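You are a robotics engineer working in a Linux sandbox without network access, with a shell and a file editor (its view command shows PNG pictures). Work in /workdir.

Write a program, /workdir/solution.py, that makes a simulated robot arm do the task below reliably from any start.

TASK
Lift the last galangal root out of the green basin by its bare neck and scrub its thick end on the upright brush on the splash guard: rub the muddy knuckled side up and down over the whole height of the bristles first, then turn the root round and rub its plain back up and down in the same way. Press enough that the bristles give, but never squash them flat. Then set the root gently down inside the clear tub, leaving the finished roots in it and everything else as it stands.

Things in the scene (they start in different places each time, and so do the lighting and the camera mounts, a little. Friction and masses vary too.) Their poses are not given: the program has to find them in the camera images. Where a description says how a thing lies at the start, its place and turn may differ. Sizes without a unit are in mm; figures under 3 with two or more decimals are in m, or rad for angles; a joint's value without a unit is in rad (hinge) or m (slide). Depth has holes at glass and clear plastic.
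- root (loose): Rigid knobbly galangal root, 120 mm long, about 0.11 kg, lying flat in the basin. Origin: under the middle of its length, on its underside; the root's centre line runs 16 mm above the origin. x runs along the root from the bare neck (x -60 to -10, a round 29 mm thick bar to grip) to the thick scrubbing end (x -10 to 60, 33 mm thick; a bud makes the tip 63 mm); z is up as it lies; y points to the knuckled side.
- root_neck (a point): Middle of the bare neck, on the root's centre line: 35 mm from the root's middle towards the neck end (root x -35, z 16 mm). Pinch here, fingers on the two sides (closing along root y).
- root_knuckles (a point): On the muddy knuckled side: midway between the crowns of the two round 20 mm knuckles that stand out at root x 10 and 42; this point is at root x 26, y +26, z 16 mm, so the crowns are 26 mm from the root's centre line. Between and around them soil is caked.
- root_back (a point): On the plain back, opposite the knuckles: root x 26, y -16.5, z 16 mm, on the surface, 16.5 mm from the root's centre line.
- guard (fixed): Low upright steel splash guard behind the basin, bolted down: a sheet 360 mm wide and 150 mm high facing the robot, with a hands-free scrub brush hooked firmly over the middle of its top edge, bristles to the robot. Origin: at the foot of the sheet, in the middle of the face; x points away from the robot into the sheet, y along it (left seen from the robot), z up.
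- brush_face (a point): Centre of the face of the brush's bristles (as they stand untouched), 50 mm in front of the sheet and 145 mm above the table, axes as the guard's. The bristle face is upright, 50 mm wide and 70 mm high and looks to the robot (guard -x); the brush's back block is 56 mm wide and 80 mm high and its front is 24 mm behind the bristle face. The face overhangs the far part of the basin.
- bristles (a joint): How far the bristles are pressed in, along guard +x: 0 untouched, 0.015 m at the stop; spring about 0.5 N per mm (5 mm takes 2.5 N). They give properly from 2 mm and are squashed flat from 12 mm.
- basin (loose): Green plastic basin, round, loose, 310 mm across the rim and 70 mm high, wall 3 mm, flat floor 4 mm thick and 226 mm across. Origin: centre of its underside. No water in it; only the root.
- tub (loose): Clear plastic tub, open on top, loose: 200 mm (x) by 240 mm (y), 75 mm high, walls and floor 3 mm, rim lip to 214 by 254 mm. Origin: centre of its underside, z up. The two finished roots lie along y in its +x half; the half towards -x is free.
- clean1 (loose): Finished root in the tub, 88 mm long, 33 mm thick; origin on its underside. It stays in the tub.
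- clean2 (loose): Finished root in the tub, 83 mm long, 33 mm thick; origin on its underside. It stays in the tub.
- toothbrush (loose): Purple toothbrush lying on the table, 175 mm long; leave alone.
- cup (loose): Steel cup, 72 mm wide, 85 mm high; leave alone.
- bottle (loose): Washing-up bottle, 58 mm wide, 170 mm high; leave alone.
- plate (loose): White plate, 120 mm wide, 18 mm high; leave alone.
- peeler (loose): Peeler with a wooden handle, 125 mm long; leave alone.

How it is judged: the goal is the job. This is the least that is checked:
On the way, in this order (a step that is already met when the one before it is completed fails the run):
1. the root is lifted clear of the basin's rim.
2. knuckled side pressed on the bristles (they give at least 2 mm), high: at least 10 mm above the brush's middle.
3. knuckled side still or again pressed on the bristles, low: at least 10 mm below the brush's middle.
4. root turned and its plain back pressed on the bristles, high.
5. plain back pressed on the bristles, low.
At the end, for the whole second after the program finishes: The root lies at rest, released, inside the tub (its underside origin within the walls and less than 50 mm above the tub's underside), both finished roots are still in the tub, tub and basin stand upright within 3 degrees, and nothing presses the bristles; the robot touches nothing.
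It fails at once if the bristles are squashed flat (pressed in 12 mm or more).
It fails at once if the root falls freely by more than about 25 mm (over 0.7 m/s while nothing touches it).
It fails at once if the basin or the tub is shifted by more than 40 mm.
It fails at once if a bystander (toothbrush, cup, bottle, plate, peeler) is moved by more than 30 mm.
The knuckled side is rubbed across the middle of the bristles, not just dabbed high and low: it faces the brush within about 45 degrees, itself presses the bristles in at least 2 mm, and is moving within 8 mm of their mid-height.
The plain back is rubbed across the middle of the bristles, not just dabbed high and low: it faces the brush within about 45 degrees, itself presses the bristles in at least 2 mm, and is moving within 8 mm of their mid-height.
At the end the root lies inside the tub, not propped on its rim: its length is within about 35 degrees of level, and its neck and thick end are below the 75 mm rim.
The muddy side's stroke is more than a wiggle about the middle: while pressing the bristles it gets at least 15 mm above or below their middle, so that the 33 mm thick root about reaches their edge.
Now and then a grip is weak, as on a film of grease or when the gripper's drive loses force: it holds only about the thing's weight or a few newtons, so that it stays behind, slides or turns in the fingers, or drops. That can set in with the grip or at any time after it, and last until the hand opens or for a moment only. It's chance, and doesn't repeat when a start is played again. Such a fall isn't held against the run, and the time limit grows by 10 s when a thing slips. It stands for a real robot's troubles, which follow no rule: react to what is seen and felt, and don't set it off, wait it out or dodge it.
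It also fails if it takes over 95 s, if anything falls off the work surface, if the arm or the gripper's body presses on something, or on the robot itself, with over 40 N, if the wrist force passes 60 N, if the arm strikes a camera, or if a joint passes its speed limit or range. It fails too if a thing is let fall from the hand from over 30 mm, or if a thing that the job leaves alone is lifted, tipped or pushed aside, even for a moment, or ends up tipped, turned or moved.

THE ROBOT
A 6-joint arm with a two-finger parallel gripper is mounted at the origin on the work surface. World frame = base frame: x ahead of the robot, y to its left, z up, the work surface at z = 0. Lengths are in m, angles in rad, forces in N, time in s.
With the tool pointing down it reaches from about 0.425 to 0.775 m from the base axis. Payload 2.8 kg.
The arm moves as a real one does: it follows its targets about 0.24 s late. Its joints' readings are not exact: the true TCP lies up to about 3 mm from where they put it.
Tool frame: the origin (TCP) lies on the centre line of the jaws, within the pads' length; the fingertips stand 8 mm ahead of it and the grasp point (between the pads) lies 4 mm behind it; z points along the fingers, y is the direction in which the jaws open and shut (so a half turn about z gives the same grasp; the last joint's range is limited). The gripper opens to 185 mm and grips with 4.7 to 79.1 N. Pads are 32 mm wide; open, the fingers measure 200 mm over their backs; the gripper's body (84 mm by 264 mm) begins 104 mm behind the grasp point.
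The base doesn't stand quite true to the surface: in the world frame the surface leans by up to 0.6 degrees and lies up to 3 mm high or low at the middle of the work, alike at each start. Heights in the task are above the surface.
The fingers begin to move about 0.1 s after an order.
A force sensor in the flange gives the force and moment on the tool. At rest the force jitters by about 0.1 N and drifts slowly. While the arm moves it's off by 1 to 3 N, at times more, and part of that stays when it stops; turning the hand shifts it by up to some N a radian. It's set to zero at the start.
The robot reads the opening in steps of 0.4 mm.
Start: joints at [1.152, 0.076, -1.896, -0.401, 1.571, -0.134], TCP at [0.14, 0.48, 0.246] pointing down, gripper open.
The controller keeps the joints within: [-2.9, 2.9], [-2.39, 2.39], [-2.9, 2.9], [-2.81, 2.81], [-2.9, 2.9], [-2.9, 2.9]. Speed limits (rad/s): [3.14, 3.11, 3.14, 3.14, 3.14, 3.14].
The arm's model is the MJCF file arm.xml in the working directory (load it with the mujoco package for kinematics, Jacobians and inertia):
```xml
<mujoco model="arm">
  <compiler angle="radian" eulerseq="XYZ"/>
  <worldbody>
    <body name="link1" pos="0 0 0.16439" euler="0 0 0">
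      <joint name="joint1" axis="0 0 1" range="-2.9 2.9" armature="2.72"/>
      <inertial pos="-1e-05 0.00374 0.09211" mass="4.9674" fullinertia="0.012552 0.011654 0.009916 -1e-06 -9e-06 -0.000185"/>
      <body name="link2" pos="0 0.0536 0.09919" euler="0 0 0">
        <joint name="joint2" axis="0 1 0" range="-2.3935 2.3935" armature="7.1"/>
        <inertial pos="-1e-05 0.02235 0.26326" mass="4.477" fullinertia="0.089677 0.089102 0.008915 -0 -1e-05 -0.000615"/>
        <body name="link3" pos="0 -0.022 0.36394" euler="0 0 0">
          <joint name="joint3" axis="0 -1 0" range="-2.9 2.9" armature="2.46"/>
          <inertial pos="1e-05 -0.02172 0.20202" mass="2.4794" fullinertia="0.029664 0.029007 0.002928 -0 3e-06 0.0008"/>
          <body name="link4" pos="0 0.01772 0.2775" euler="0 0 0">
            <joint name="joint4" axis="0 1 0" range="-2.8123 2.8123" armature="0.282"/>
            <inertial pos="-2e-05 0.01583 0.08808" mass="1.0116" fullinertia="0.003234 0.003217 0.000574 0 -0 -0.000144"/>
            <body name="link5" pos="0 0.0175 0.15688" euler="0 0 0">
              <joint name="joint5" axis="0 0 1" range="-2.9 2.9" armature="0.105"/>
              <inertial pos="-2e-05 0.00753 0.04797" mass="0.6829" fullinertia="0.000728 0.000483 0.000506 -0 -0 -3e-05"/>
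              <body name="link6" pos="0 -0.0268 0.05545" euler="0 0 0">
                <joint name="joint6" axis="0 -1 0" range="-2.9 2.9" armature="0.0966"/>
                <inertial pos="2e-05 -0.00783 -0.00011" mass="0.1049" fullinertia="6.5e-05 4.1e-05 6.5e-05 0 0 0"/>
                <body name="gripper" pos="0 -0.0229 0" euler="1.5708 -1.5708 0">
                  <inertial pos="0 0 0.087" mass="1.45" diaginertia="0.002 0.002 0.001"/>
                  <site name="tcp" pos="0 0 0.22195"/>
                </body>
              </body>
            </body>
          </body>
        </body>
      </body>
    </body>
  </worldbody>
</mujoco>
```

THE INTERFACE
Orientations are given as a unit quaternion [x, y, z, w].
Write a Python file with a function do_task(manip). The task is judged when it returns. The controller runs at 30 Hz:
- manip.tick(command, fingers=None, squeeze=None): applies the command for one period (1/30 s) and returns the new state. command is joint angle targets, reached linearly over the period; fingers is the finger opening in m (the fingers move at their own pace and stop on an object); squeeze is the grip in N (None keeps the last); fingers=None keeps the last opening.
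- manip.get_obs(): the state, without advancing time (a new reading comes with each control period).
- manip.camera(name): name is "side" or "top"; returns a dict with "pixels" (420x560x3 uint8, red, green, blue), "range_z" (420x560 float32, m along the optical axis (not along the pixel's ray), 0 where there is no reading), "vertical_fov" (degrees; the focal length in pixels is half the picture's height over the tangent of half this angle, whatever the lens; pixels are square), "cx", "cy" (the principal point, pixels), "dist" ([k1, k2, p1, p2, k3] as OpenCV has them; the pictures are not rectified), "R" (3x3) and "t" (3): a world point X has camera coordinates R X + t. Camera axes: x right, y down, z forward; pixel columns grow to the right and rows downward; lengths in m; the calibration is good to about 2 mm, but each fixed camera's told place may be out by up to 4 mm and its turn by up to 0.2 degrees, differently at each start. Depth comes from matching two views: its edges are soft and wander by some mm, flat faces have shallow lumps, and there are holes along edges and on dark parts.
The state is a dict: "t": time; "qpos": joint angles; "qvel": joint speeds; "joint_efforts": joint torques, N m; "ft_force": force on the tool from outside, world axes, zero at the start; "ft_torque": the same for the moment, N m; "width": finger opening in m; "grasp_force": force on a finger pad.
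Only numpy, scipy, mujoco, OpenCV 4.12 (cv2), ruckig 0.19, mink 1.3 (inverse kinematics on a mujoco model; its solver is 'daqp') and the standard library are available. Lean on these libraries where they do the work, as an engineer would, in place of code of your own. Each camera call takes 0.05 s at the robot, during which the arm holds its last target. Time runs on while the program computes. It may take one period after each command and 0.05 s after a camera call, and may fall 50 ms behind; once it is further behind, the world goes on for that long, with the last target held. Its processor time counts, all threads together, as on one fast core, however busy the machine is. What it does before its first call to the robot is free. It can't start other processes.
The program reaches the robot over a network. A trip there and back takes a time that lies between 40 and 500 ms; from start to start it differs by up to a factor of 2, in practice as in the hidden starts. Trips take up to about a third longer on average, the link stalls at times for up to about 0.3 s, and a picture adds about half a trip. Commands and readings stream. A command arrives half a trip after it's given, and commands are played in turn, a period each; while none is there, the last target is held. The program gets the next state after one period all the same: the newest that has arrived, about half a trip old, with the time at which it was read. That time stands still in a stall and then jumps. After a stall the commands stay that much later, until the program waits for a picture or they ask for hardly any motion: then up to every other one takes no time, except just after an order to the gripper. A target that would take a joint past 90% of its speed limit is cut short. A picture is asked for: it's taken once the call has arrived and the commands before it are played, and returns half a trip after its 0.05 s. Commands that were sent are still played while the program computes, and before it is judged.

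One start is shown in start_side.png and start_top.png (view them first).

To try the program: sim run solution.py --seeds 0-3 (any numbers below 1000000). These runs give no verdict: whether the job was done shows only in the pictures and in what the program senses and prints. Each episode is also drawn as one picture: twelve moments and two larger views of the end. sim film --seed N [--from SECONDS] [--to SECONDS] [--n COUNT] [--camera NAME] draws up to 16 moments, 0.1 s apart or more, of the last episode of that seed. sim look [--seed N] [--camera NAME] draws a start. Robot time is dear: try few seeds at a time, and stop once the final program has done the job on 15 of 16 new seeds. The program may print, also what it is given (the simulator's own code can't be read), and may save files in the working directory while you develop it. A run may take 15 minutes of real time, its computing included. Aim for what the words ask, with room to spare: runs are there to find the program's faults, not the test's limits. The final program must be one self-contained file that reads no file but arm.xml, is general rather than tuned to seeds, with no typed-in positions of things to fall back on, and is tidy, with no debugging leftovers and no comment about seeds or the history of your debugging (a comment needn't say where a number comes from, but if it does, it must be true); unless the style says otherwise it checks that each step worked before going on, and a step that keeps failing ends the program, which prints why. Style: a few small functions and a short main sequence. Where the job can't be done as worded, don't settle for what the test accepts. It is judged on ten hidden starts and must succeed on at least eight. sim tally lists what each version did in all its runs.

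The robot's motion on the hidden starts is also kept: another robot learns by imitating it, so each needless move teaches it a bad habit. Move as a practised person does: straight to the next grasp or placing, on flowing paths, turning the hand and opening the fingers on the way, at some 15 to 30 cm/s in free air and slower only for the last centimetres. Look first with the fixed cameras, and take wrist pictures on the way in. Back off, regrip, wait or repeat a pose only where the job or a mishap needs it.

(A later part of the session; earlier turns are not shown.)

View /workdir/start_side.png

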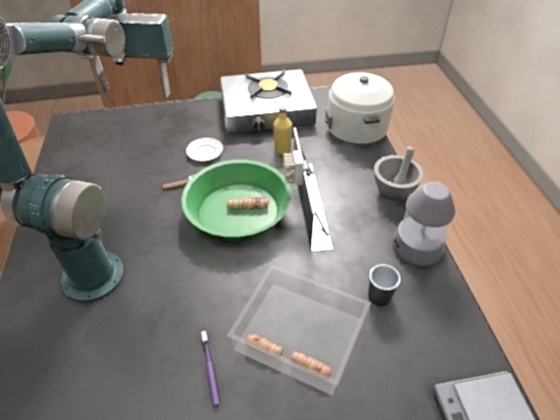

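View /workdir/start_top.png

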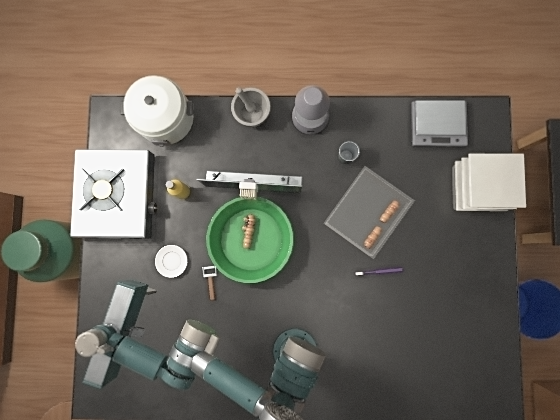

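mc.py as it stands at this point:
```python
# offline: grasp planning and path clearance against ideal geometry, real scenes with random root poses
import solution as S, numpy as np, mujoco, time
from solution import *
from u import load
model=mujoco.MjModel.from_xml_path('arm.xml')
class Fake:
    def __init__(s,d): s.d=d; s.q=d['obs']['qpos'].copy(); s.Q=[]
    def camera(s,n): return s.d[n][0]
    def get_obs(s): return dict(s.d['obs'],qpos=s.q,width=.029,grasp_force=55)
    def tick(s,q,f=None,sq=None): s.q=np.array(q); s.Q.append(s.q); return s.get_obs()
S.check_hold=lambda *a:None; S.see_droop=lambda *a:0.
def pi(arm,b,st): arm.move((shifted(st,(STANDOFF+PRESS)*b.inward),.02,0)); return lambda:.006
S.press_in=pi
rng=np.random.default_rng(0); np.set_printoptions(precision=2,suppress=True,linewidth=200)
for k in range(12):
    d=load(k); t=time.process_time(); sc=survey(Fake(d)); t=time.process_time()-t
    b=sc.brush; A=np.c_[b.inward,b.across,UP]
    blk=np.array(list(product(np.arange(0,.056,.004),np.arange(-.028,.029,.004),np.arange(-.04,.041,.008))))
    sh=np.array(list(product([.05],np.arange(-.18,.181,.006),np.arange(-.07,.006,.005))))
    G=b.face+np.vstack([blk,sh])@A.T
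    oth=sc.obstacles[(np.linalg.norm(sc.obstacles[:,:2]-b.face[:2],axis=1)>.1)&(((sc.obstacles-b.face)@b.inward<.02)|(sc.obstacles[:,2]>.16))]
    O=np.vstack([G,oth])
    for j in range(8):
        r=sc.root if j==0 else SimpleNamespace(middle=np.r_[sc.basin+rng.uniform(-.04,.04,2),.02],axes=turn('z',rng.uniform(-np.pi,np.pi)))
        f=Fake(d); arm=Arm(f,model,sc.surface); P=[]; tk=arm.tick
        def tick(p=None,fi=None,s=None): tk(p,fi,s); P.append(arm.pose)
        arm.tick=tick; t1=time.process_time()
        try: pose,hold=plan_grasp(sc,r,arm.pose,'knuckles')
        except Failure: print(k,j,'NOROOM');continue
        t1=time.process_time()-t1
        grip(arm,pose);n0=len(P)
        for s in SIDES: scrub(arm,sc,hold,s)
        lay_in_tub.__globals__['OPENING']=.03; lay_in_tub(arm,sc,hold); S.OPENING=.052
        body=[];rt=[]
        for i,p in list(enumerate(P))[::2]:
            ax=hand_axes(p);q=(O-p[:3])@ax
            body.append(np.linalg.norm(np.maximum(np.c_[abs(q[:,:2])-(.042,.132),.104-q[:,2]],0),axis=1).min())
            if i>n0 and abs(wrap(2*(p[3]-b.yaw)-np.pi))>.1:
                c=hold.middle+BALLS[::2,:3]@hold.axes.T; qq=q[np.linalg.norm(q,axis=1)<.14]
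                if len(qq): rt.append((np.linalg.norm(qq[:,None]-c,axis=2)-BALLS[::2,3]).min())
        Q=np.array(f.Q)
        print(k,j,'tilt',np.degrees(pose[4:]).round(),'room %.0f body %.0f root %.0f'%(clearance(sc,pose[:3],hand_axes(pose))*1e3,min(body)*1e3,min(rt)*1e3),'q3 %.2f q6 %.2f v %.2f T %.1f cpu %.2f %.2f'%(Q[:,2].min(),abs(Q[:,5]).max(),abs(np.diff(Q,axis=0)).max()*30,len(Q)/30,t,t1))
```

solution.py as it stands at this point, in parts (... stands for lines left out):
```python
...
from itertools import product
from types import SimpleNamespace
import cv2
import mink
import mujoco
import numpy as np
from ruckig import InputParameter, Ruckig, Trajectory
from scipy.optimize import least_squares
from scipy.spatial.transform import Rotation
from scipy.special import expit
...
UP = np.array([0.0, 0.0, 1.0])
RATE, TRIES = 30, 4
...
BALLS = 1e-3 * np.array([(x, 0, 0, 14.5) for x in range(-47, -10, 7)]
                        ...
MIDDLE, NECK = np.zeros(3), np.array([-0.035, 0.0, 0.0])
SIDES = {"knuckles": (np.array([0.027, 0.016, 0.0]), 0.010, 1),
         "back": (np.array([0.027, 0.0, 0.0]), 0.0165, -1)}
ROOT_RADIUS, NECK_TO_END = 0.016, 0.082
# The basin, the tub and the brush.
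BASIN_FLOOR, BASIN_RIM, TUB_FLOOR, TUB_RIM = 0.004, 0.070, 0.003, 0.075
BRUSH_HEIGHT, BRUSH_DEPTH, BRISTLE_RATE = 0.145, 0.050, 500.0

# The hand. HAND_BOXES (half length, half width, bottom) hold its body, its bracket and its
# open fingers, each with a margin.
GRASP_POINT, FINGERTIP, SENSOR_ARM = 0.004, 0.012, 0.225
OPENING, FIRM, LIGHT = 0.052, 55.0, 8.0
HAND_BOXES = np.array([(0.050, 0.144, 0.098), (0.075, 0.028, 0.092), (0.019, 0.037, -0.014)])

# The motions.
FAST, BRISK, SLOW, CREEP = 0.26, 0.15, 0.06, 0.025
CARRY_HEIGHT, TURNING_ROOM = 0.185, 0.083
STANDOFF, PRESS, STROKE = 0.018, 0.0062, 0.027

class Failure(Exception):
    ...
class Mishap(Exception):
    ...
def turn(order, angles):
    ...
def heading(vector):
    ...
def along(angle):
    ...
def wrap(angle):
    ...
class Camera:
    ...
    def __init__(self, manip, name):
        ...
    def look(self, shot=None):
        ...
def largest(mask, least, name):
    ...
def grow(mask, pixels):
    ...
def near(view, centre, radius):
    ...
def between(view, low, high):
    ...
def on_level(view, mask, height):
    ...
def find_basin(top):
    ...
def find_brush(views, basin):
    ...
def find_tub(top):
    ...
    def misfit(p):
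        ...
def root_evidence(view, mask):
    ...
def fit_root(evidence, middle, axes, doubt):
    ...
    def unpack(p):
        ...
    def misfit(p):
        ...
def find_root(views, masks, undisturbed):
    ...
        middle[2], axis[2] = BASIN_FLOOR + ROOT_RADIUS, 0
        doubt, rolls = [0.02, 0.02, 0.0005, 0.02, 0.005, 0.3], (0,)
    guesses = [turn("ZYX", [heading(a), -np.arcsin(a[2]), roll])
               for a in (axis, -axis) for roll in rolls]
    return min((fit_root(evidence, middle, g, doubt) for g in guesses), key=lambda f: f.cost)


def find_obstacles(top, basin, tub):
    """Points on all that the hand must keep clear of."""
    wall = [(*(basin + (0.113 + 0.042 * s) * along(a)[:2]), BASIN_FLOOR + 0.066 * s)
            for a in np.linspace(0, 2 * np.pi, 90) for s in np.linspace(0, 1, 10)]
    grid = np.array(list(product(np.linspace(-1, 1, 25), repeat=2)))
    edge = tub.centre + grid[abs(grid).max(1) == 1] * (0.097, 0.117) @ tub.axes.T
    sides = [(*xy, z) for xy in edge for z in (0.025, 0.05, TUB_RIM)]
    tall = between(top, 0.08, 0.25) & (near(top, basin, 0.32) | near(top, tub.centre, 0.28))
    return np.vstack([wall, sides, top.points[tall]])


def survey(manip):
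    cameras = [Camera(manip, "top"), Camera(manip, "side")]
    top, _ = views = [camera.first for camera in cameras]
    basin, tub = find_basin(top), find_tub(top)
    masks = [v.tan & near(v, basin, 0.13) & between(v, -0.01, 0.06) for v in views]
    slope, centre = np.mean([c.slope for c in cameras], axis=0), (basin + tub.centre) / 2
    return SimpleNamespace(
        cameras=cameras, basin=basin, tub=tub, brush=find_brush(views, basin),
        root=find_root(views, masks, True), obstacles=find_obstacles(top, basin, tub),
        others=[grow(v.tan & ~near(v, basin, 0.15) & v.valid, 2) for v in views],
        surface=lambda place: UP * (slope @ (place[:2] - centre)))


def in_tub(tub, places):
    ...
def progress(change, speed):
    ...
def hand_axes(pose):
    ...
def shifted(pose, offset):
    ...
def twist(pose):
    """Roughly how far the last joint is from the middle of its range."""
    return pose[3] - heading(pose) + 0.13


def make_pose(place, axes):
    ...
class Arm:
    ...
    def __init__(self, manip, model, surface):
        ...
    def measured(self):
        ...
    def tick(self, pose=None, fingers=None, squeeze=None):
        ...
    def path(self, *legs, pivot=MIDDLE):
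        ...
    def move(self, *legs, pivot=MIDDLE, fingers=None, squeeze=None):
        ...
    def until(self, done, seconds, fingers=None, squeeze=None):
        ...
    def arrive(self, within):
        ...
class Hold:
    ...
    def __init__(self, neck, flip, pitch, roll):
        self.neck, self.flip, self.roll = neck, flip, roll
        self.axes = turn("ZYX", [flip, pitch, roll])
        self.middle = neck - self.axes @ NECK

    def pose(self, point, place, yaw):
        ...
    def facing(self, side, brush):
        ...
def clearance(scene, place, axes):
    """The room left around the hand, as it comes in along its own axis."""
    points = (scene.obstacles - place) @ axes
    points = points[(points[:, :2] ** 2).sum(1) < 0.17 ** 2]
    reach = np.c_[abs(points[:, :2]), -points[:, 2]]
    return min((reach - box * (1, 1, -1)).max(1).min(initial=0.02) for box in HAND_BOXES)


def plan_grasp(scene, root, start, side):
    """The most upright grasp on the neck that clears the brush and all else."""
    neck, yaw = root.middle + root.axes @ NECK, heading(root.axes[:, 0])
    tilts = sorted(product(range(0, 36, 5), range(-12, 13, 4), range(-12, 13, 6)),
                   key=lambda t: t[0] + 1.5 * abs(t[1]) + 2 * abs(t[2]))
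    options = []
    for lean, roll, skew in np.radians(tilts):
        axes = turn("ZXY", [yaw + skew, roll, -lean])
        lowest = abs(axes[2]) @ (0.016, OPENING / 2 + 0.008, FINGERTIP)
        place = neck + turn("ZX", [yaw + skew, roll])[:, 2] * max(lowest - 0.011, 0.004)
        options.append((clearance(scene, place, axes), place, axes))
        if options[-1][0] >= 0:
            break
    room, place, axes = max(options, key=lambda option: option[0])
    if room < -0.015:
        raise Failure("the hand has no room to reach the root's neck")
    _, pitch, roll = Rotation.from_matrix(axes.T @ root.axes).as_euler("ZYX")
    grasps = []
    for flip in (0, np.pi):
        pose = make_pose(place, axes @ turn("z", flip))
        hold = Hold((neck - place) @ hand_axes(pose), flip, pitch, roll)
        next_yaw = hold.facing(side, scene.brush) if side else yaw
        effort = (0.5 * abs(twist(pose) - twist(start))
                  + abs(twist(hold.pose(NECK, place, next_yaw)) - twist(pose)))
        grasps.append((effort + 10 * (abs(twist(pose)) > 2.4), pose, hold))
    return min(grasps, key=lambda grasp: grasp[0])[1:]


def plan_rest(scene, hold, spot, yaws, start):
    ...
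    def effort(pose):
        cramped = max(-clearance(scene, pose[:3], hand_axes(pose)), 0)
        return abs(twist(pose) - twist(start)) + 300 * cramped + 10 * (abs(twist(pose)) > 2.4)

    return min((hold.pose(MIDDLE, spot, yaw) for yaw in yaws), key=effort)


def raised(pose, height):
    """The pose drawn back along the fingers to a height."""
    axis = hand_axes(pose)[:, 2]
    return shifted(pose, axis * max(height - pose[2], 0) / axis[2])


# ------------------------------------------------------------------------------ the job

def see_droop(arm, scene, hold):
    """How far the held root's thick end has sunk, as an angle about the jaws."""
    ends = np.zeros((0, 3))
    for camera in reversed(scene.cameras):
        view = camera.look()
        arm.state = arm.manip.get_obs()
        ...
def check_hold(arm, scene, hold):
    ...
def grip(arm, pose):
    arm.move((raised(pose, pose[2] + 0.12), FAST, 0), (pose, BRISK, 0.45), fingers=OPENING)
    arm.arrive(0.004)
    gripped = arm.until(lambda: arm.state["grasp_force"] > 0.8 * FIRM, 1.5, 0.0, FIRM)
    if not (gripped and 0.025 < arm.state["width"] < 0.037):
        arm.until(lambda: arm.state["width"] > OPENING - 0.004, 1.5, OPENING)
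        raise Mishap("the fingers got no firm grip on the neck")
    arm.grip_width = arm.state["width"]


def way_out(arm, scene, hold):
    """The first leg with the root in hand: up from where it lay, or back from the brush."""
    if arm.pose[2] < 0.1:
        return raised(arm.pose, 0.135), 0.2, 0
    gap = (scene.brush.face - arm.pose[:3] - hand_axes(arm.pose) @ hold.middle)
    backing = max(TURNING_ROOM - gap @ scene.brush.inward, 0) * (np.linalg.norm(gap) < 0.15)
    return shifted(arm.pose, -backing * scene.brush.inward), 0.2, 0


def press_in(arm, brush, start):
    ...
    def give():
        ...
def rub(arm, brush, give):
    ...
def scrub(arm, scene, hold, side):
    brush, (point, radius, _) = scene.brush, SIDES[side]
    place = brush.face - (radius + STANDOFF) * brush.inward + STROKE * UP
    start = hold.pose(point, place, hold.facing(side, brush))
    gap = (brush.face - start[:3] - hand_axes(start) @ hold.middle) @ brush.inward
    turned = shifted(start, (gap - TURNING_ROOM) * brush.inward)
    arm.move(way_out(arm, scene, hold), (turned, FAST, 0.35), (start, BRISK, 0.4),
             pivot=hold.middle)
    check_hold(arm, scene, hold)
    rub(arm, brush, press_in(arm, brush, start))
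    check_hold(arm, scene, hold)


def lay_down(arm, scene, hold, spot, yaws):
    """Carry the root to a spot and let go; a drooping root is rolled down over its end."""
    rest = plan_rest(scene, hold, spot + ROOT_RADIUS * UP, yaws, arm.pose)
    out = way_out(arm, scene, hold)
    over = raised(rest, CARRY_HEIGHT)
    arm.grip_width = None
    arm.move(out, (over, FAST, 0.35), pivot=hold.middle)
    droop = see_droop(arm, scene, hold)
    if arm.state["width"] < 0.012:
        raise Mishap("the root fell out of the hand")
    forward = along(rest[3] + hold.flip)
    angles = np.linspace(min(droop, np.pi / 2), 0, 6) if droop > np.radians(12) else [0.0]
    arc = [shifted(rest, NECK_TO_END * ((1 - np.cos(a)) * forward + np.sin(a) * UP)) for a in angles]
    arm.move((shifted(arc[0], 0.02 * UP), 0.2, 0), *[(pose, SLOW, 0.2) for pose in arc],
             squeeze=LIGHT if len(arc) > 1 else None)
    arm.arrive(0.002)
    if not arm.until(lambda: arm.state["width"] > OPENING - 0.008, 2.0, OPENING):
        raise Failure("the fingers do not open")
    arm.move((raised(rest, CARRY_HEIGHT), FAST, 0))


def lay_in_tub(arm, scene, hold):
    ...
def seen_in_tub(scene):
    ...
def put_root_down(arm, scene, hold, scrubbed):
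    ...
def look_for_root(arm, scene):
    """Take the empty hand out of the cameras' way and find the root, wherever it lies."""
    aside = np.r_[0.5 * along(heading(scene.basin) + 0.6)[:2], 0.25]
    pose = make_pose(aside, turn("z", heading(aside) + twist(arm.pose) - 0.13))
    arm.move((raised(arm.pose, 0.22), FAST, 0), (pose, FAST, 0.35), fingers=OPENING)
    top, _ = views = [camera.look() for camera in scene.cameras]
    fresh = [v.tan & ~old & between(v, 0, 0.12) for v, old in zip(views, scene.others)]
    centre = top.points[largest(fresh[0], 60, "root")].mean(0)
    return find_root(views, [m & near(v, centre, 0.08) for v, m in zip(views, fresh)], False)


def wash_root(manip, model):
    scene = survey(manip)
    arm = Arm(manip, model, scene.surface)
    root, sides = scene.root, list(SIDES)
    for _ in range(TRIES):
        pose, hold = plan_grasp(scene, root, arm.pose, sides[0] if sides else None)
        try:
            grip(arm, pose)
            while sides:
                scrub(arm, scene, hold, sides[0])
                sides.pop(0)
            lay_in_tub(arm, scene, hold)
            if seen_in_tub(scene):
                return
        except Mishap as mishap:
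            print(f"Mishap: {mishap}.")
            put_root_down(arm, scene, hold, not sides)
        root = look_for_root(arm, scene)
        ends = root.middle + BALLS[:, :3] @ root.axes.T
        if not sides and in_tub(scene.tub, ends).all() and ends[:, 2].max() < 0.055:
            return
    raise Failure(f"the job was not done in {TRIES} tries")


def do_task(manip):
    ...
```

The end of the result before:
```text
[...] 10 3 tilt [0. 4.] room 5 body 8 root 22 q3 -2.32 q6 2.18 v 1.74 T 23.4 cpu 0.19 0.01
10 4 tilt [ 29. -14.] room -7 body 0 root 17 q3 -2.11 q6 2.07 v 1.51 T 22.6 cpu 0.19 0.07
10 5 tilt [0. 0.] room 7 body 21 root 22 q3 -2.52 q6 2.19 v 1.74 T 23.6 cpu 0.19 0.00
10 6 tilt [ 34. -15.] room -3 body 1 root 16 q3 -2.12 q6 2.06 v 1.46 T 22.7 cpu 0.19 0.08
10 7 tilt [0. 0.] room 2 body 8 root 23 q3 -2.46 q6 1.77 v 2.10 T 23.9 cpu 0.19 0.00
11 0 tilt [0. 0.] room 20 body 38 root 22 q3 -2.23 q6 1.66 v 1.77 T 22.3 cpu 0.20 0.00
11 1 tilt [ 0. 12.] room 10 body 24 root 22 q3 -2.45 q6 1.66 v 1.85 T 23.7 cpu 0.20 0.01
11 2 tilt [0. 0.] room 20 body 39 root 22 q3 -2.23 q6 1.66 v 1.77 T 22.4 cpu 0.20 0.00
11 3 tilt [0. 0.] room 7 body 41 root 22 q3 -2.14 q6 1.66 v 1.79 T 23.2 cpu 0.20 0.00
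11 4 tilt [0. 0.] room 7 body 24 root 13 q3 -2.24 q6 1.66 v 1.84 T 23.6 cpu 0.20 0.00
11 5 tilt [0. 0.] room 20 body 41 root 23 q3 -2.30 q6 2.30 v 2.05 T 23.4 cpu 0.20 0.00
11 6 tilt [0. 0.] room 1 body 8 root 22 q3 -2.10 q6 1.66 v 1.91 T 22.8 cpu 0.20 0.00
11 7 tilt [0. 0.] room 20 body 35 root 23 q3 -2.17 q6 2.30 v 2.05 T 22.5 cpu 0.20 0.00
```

```bash
cd /workdir; cat > probe_tail.py <<'E'
def do_task(manip):
    sc=survey(manip); arm=Arm(manip,mujoco.MjModel.from_xml_path("arm.xml"),sc.surface); b=sc.brush
    def P(back,lat,z): 
        p=b.face-back*b.inward+lat*b.across; p[2]=z
        return make_pose(p,turn('z',b.yaw+np.pi/2))
    def probe(a,d,L,name):
        arm.move((a,.15,0)); arm.arrive(.001); arm.until(lambda:False,.4); T0=arm.state['ft_torque'].copy(); s=0
        while s<L:
            r=(arm.measured()-a)[:3]@d; s=min(s+.012/30,r+.004); arm.tick(shifted(a,s*d))
            if np.linalg.norm(arm.state['ft_torque']-T0)>.3: break
        m=arm.measured(); print(name,'hit' if s<L else 'none',np.round([(m[:3]-b.face)@b.inward*1e3,(m[:3]-b.face)@b.across*1e3,m[2]*1e3],1),arm.state['ft_torque']-T0)
        arm.move((a,.1,0))
    arm.move((P(.09,0,.16),.25,0),fingers=0.)
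    probe(P(.09,0,.09),-UP,.045,'down')
    arm.move((P(.098,.08,.09),.15,0))
    probe(P(.098,.08,.045),-b.across,.03,'from left')
    arm.move((P(.098,.08,.1),.15,0),(P(.098,-.08,.1),.15,0))
    probe(P(.098,-.08,.045),b.across,.03,'from right')
E
cat solution.py probe_tail.py > exp.py; sim run exp.py --seeds 9
```

```text
seed 9: ran (24.97 s, 0.17 s of it while the program computed)
  peaks (forces smoothed over 0.04 s; joint_speed as a share of its limit): {'wrist_N': 13.07, 'joint_speed': 0.23}
  printed:
    down hit [-89.4  -0.1  68.7] [ 0.06819074 -0.33534853  0.01516997]
    from left hit [-98.   54.8  45. ] [0.34715607 0.01208748 0.34080009]
    from right none [-98.  -53.8  45. ] [ 0.015337   -0.00855287 -0.00214428]
seed 9 drawn, picture: /workdir/pics/film_25_9.png
1 run
```

```bash
cd /workdir; python - <<'E'
s=open('solution.py').read()
def R(a,b):
    global s
    assert s.count(a)==1,a
    s=s.replace(a,b)
R("[(0.050, 0.144, 0.098), (0.075, 0.028, 0.092), (0.019, 0.037, -0.014)]","[(0.040, 0.143, 0.108), (0.068, 0.040, 0.094), (0.019, 0.037, -0.014)]")
R("def find_obstacles(top, basin, tub):","def find_obstacles(top, basin, tub, brush):")
R("""    tall = between(top, 0.08, 0.25) & (near(top, basin, 0.32) | near(top, tub.centre, 0.28))
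    return np.vstack([wall, sides, top.points[tall]])""",
"""    block = [brush.face + 0.025 * (a + 1) * brush.inward + 0.028 * b * brush.across + z * UP
             for a, b in grid[abs(grid).max(1) == 1] for z in (-0.035, 0, 0.04)]
    tall = between(top, 0.08, 0.25) & (near(top, basin, 0.32) | near(top, tub.centre, 0.28))
    return np.vstack([wall, sides, block, top.points[tall]])""")
R("""    basin, tub = find_basin(top), find_tub(top)
""","""    basin, tub = find_basin(top), find_tub(top)
    brush = find_brush(views, basin)
""")
R("""brush=find_brush(views, basin),
        root=find_root(views, masks, True), obstacles=find_obstacles(top, basin, tub),""","""brush=brush,
        root=find_root(views, masks, True), obstacles=find_obstacles(top, basin, tub, brush),""")
R('''def plan_grasp(''','''def strain(*poses):
    """How far the arm would fold or stretch beyond comfort on a way through the poses."""
    worst = 0.0
    for pose in np.vstack([np.linspace(a, b, 7) for a, b in zip(poses, poses[1:])] or poses):
        axis = hand_axes(pose)[:, 2]
        wrist = pose[:3] + 0.268 * axis
        outward = along(heading(wrist) - SHOULDER_SKEW)
        link = np.cross(np.cross(UP, outward), axis)
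        joint4 = wrist - 0.212 * link / np.linalg.norm(link)
        span = np.hypot(joint4 @ outward, joint4[2] - 0.264)
        worst = max(worst, 0.2 - span, span - 0.61, (abs(twist(pose)) - 2.4) / 2)
    return worst


def plan_grasp(''')
R("heading(pose) + 0.13","heading(pose) + SHOULDER_SKEW")
R("twist(arm.pose) - 0.13","twist(arm.pose) - SHOULDER_SKEW")
R("OPENING, FIRM,","SHOULDER_SKEW = 0.13\nOPENING, FIRM,")
a=s.index("def plan_grasp");b=s.index("def raised")
s=s[:a]+'''def plan_grasp(scene, root, start, sides):
    """The most upright grasp on the neck that clears all else, with the least turning."""
    neck, yaw = root.middle + root.axes @ NECK, heading(root.axes[:, 0])
    tilts = sorted(product(range(0, 36, 5), range(-12, 13, 4), range(-12, 13, 6)),
                   key=lambda t: t[0] + 1.5 * abs(t[1]) + 2 * abs(t[2]))
    options = []
    for lean, roll, skew in np.radians(tilts):
        axes = turn("ZXY", [yaw + skew, roll, -lean])
        lowest = abs(axes[2]) @ (0.016, OPENING / 2 + 0.008, FINGERTIP)
        place = neck + turn("ZX", [yaw + skew, roll])[:, 2] * max(lowest - 0.011, 0.004)
        cramp = min(strain(make_pose(place, axes @ turn("z", flip))) for flip in (0, np.pi))
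        options.append((min(clearance(scene, place, axes), -cramp / 4), place, axes))
        if options[-1][0] >= 0:
            break
    room, place, axes = max(options, key=lambda option: option[0])
    if room < -0.012:
        raise Failure("the hand has no room to reach the root's neck")
    _, pitch, roll = Rotation.from_matrix(axes.T @ root.axes).as_euler("ZYX")
    brush, grasps = scene.brush, []
    hub = brush.face - TURNING_ROOM * brush.inward
    for flip in (0, np.pi):
        pose = make_pose(place, axes @ turn("z", flip))
        hold = Hold((neck - place) @ hand_axes(pose), flip, pitch, roll)
        way = [pose] + [hold.pose(MIDDLE, hub, hold.facing(side, brush)) for side in sides]
        turning = abs(np.diff([twist(p) for p in way])).sum() + abs(twist(pose) - twist(start)) / 2
        grasps.append((turning + 300 * strain(*way), pose, hold))
    return min(grasps, key=lambda grasp: grasp[0])[1:]


def plan_rest(scene, hold, spot, yaws, start):
    """The hand pose for laying the root at a spot: with room, and with the least turning."""
    def effort(pose):
        cramp = strain(start, pose) - min(clearance(scene, pose[:3], hand_axes(pose)), 0)
        return abs(twist(pose) - twist(start)) + 300 * cramp

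    return min((hold.pose(MIDDLE, spot, yaw) for yaw in yaws), key=effort)


'''+s[b:]
R("sides[0] if sides else None","sides")
open('solution.py','w').write(s)
s=open('mc.py').read()
R("'knuckles')","list(SIDES))");R("(.042,.132),.104","(.028,.132),.116");R("range(8)","range(14)")
R("        print(k,j,'tilt'","        if j==0 or min(body)<.011 or min(rt)<.012 or Q[:,2].min()<-2.55 or abs(pose[4])>.2 or abs(np.diff(Q,axis=0)).max()*30>2.4:print(k,j,'tilt'")
open('mc.py','w').write(s)
E
OMP_NUM_THREADS=1 python mc.py
```

```text
0 0 tilt [0. 0.] room 20 body 53 root 22 q3 -2.34 q6 1.85 v 1.79 T 22.5 cpu 0.19 0.00
0 2 tilt [0. 0.] room 20 body 53 root 12 q3 -2.34 q6 1.85 v 1.87 T 22.8 cpu 0.19 0.00
0 3 tilt [0. 0.] room 20 body 49 root 23 q3 -2.55 q6 2.04 v 2.04 T 22.8 cpu 0.19 0.00
0 6 tilt [0. 0.] room 9 body 52 root 23 q3 -2.55 q6 2.04 v 2.04 T 22.7 cpu 0.19 0.00
0 8 tilt [0. 0.] room 16 body 53 root 23 q3 -2.55 q6 2.04 v 2.04 T 23.1 cpu 0.19 0.00
0 10 tilt [-5.  0.] room 4 body 16 root 19 q3 -2.63 q6 2.07 v 2.12 T 23.4 cpu 0.19 0.00
0 11 tilt [  0. -12.] room -5 body 7 root 22 q3 -2.29 q6 1.83 v 1.79 T 22.3 cpu 0.19 0.18
1 0 tilt [0. 8.] room 1 body 16 root 22 q3 -2.33 q6 1.90 v 1.75 T 23.5 cpu 0.20 0.01
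2 0 tilt [0. 0.] room 20 body 53 root 23 q3 -2.26 q6 1.74 v 2.05 T 22.4 cpu 0.19 0.00
2 1 tilt [25.  9.] room 2 body 10 root 22 q3 -2.20 q6 1.50 v 1.70 T 24.6 cpu 0.19 0.06
2 7 tilt [0. 0.] room 20 body 53 root 11 q3 -2.23 q6 1.72 v 1.85 T 23.4 cpu 0.19 0.00
2 8 tilt [15. -0.] room 1 body 14 root 22 q3 -2.18 q6 1.59 v 1.65 T 22.6 cpu 0.19 0.01
3 0 tilt [0. 0.] room 20 body 53 root 23 q3 -2.48 q6 1.76 v 2.07 T 23.2 cpu 0.19 0.00
3 11 tilt [25.  9.] room 1 body 9 root 22 q3 -2.75 q6 1.35 v 100.33 T 24.3 cpu 0.19 0.15
4 0 tilt [0. 0.] room 20 body 53 root 23 q3 -2.36 q6 2.04 v 2.05 T 23.0 cpu 0.18 0.00
4 1 tilt [29. 14.] room -6 body 0 root 11 q3 -2.11 q6 1.40 v 1.62 T 24.3 cpu 0.18 0.17
4 6 tilt [ 34. -15.] room 2 body 14 root 16 q3 -2.05 q6 1.35 v 1.77 T 22.7 cpu 0.18 0.17
4 8 tilt [35.  0.] room 0 body 11 root 12 q3 -2.10 q6 1.36 v 11.23 T 24.8 cpu 0.18 0.06
4 10 tilt [  0. -12.] room 0 body 9 root 22 q3 -2.36 q6 1.62 v 1.78 T 22.0 cpu 0.18 0.04
5 0 tilt [0. 0.] room 20 body 53 root 23 q3 -2.25 q6 2.03 v 2.04 T 23.4 cpu 0.17 0.00
5 9 tilt [  0. -12.] room -4 body 10 root 18 q3 -1.99 q6 2.09 v 1.91 T 22.6 cpu 0.17 0.16
5 11 tilt [ 29. -14.] room 2 body 14 root 22 q3 -2.09 q6 1.97 v 1.78 T 22.7 cpu 0.17 0.16
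6 0 tilt [0. 0.] room 20 body 53 root 23 q3 -2.29 q6 1.85 v 2.07 T 22.2 cpu 0.17 0.00
6 9 tilt [35.  5.] room 0 body 8 root 14 q3 -2.05 q6 1.24 v 1.65 T 24.8 cpu 0.17 0.14
6 13 tilt [ 29. -14.] room 1 body 6 root 21 q3 -1.99 q6 1.31 v 1.57 T 22.7 cpu 0.17 0.13
7 0 tilt [  0. -12.] room 7 body 19 root 22 q3 -2.17 q6 1.80 v 1.79 T 22.3 cpu 0.16 0.02
7 3 tilt [-20.  -0.] room 1 body 16 root 23 q3 -2.54 q6 2.15 v 2.37 T 24.0 cpu 0.16 0.04
7 9 tilt [0. 8.] room -8 body 4 root 22 q3 -2.19 q6 1.79 v 1.80 T 23.5 cpu 0.16 0.15
8 0 tilt [ 0. -4.] room -8 body 4 root 22 q3 -2.23 q6 1.58 v 1.87 T 23.6 cpu 0.18 0.16
8 5 tilt [ 34. -15.] room -2 body 5 root 16 q3 -2.05 q6 1.30 v 68.00 T 23.1 cpu 0.18 0.15
8 9 tilt [25. -9.] room 4 body 13 root 22 q3 -2.13 q6 1.36 v 1.59 T 22.7 cpu 0.18 0.06
8 12 tilt [0. 0.] room 10 body 53 root 17 q3 -2.57 q6 2.15 v 2.14 T 23.2 cpu 0.18 0.00
9 0 tilt [0. 0.] room 11 body 40 root 20 q3 -2.31 q6 1.61 v 1.77 T 23.7 cpu 0.19 0.00
9 3 tilt [30. -9.] room 0 body 11 root 18 q3 -2.75 q6 1.37 v 108.02 T 23.0 cpu 0.19 0.09
10 0 tilt [5. 0.] room 6 body 18 root 22 q3 -2.33 q6 2.16 v 1.70 T 22.2 cpu 0.20 0.00
10 2 tilt [ 29. -14.] room 5 body 12 root 16 q3 -2.12 q6 2.06 v 1.47 T 22.6 cpu 0.20 0.10
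10 5 tilt [ 0. -4.] room 18 body 45 root 21 q3 -2.57 q6 1.77 v 2.09 T 22.5 cpu 0.20 0.00
10 6 tilt [29. 14.] room 2 body 0 root 18 q3 -2.23 q6 2.07 v 1.51 T 24.4 cpu 0.20 0.15
10 9 tilt [35. 10.] room 1 body 10 root 13 q3 -2.35 q6 2.05 v 1.63 T 24.6 cpu 0.20 0.15
10 11 tilt [20.  0.] room 2 body 17 root 22 q3 -2.35 q6 2.09 v 1.57 T 24.2 cpu 0.20 0.02
10 12 tilt [ 0. 12.] room 16 body 44 root 23 q3 -2.59 q6 1.75 v 2.29 T 23.3 cpu 0.20 0.13
11 0 tilt [0. 0.] room 20 body 49 root 22 q3 -2.23 q6 1.66 v 1.77 T 22.3 cpu 0.21 0.00
11 10 tilt [ 29. -14.] room 4 body 17 root 22 q3 -1.92 q6 1.45 v 1.65 T 22.9 cpu 0.21 0.17
```

```bash
cd /workdir; python - <<'E'
s=open('solution.py').read()
def R(a,b):
    global s
    assert s.count(a)==1,a
    s=s.replace(a,b)
R("product(range(0, 36, 5),","product(range(-15, 36, 5),")
R("key=lambda t: t[0] +","key=lambda t: abs(t[0]) +")
R('''# ------------------------------------------------------------------------------ the job
''','''def above(pose):
    """The pose drawn back until the hand's body can swing over the brush and the bottle."""
    return raised(pose, 0.25 - hand_axes(pose)[2, 2] * 0.116 + abs(hand_axes(pose)[2, :2]) @ (0.028, 0.132))


# ------------------------------------------------------------------------------ the job
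''')
R("(raised(pose, pose[2] + 0.12), FAST, 0)","(above(pose), FAST, 0)")
R("raised(arm.pose, 0.135), 0.2, 0","above(arm.pose), 0.2, 0")
R("self.neck, self.flip, self.roll = neck, flip, roll","self.neck, self.flip, self.pitch, self.roll = neck, flip, pitch, roll")
R("""    place = brush.face - (radius""","""    point = point + (0.03 * max(-hold.pitch, 0), 0, 0)  # keeps leaning fingers off the bristles
    place = brush.face - (radius""")
R("""    return min((hold.pose(MIDDLE, spot, yaw)""","""    hold = Hold(hold.neck, hold.flip, min(hold.pitch, np.radians(15)), hold.roll)
    return min((hold.pose(MIDDLE, spot, yaw)""")
R("if droop > np.radians(12) else [0.0]","if droop > np.radians(8) else [0.0]")
open('solution.py','w').write(s)
E
OMP_NUM_THREADS=1 python mc.py; cat solution.py devtail.py > dev.py; sim run dev.py --seeds 0-1
```

```text
0 0 tilt [0. 0.] room 20 body 53 root 22 q3 -2.34 q6 1.85 v 1.79 T 22.4 cpu 0.23 0.00
0 3 tilt [0. 0.] room 20 body 49 root 23 q3 -2.55 q6 2.04 v 2.04 T 22.7 cpu 0.23 0.00
0 6 tilt [0. 0.] room 9 body 52 root 23 q3 -2.55 q6 2.04 v 2.04 T 22.6 cpu 0.23 0.00
0 8 tilt [0. 0.] room 16 body 53 root 23 q3 -2.55 q6 2.04 v 2.04 T 23.0 cpu 0.23 0.00
0 10 tilt [-5.  0.] room 4 body 16 root 19 q3 -2.63 q6 2.07 v 2.12 T 23.3 cpu 0.23 0.00
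0 11 tilt [-15.  -4.] room 4 body 10 root 22 q3 -2.58 q6 1.96 v 1.89 T 22.5 cpu 0.23 0.03
1 0 tilt [0. 8.] room 1 body 16 root 22 q3 -2.32 q6 1.90 v 1.75 T 23.6 cpu 0.25 0.01
2 0 tilt [0. 0.] room 20 body 53 root 23 q3 -2.27 q6 1.74 v 2.05 T 22.4 cpu 0.20 0.00
2 1 tilt [25.  9.] room 2 body 10 root 22 q3 -2.18 q6 1.60 v 1.59 T 24.8 cpu 0.20 0.09
2 7 tilt [0. 0.] room 20 body 53 root 11 q3 -2.24 q6 1.72 v 1.85 T 23.3 cpu 0.20 0.00
2 8 tilt [15. -0.] room 1 body 14 root 22 q3 -2.18 q6 1.59 v 1.65 T 22.6 cpu 0.20 0.01
3 0 tilt [0. 0.] room 20 body 53 root 23 q3 -2.48 q6 1.76 v 2.07 T 23.1 cpu 0.20 0.00
3 9 tilt [-15.   0.] room 1 body 14 root 22 q3 -2.48 q6 1.65 v 1.89 T 22.4 cpu 0.20 0.01
3 11 tilt [-15.   0.] room 1 body 13 root 22 q3 -2.50 q6 1.64 v 1.91 T 23.5 cpu 0.20 0.11
4 0 tilt [0. 0.] room 20 body 53 root 23 q3 -2.36 q6 2.04 v 2.05 T 23.0 cpu 0.17 0.00
4 1 tilt [-15.   4.] room 3 body 12 root 13 q3 -2.42 q6 1.72 v 1.88 T 23.3 cpu 0.17 0.07
4 6 tilt [-15.  -0.] room 1 body 13 root 22 q3 -2.42 q6 1.72 v 1.88 T 22.2 cpu 0.17 0.11
4 8 tilt [35.  0.] room 0 body 11 root 22 q3 -2.24 q6 1.36 v 11.23 T 24.7 cpu 0.17 0.09
5 0 tilt [0. 0.] room 20 body 53 root 23 q3 -2.25 q6 2.03 v 2.04 T 23.3 cpu 0.19 0.00
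5 9 tilt [-15.  -4.] room 1 body 12 root 17 q3 -2.23 q6 2.24 v 1.89 T 22.7 cpu 0.19 0.07
6 0 tilt [0. 0.] room 20 body 53 root 23 q3 -2.30 q6 1.85 v 2.07 T 22.1 cpu 0.22 0.00
6 9 tilt [-15.   0.] room 2 body 14 root 22 q3 -2.43 q6 1.63 v 1.98 T 23.4 cpu 0.22 0.04
6 13 tilt [-15.   0.] room 5 body 17 root 22 q3 -2.44 q6 1.63 v 1.88 T 22.4 cpu 0.22 0.10
7 0 tilt [  0. -12.] room 7 body 19 root 22 q3 -2.17 q6 1.80 v 1.79 T 22.5 cpu 0.19 0.02
7 3 tilt [-20.  -0.] room 1 body 16 root 23 q3 -2.45 q6 2.15 v 2.38 T 24.1 cpu 0.19 0.07
7 9 tilt [-15.   0.] room 3 body 15 root 22 q3 -2.20 q6 1.91 v 2.02 T 23.6 cpu 0.19 0.01
7 11 tilt [-15.   0.] room 4 body 16 root 22 q3 -2.23 q6 1.91 v 2.01 T 23.5 cpu 0.19 0.01
8 0 tilt [-15.   0.] room 5 body 17 root 22 q3 -2.42 q6 1.69 v 2.03 T 23.6 cpu 0.19 0.01
8 5 tilt [-15.  -4.] room 1 body 5 root 22 q3 -2.49 q6 1.69 v 1.89 T 22.6 cpu 0.19 0.03
8 9 tilt [25. -9.] room 4 body 13 root 22 q3 -2.13 q6 1.36 v 1.59 T 22.8 cpu 0.19 0.10
8 12 tilt [0. 0.] room 10 body 53 root 17 q3 -2.57 q6 2.15 v 2.14 T 23.2 cpu 0.19 0.00
9 0 tilt [0. 0.] room 11 body 40 root 20 q3 -2.31 q6 1.61 v 1.77 T 23.6 cpu 0.19 0.00
9 3 tilt [30. -9.] room 0 body 11 root 22 q3 -1.90 q6 1.37 v 1.63 T 23.1 cpu 0.19 0.12
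10 0 tilt [5. 0.] room 6 body 18 root 22 q3 -2.33 q6 2.16 v 1.70 T 22.2 cpu 0.19 0.00
10 2 tilt [ 29. -14.] room 5 body 12 root 16 q3 -2.09 q6 2.12 v 1.47 T 23.0 cpu 0.19 0.15
10 5 tilt [ 0. -4.] room 18 body 45 root 21 q3 -2.57 q6 1.77 v 2.09 T 22.5 cpu 0.19 0.00
10 6 tilt [29. 14.] room 2 body 0 root 18 q3 -2.23 q6 2.12 v 1.51 T 24.9 cpu 0.19 0.20
10 9 tilt [-15.   4.] room 2 body 6 root 14 q3 -2.49 q6 2.32 v 2.02 T 23.8 cpu 0.19 0.13
10 11 tilt [20.  0.] room 2 body 17 root 22 q3 -2.35 q6 2.11 v 1.57 T 24.3 cpu 0.19 0.02
11 0 tilt [0. 0.] room 20 body 49 root 22 q3 -2.23 q6 1.66 v 1.77 T 22.3 cpu 0.19 0.00
11 10 tilt [-15.  -4.] room 4 body 11 root 22 q3 -2.37 q6 1.76 v 1.88 T 22.7 cpu 0.19 0.14
seed 0: ran (27.52 s, 0.14 s of it while the program computed)
  peaks (forces smoothed over 0.04 s; joint_speed as a share of its limit): {'wrist_N': 6.9, 'joint_speed': 0.56}
  printed:
     root [0.494 0.209 0.02 ] [-159.    0.   -0.] rel basin [-18. -18.] cost 15.8
      grasp [21.  0.  0.] twist 0.09 room 20.0
     t=6.6 droop -2.4 pics 1
      contact -4.5 give 3.6 5.9 8.4
     t=11.6 droop 1.6 pics 1
     t=14.8 droop -7.2 pics 1
      contact -9.0 give 3.4 5.6 8.4
     t=19.4 droop 0.1 pics 1
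     t=22.1 droop -0.2 pics 1
    Done: the root is scrubbed on both sides and lies in the tub.
    log 0
seed 1: ran (29.29 s, 0.14 s of it while the program computed)
  peaks (forces smoothed over 0.04 s; joint_speed as a share of its limit): {'wrist_N': 6.1, 'joint_speed': 0.55}
  printed:
     root [0.497 0.092 0.02 ] [131.  -0.  -0.] rel basin [  1. -34.] cost 13.3
      grasp [-49.   0.   8.] twist -0.84 room 2.6
     t=8.1 droop -2.0 pics 1
      contact -2.6 give 3.8 6.0 8.8
     t=13.2 droop 2.8 pics 1
     t=16.4 droop -4.2 pics 1
      contact -1.3 give 3.8 6.1 8.6
     t=21.6 droop 3.0 pics 1
     t=24.2 droop -94.0 pics 1
    Done: the root is scrubbed on both sides and lies in the tub.
    log 1
seed 0 drawn, picture: /workdir/pics/film_27_0.png
seed 1 drawn, picture: /workdir/pics/film_27_1.png
2 run
```

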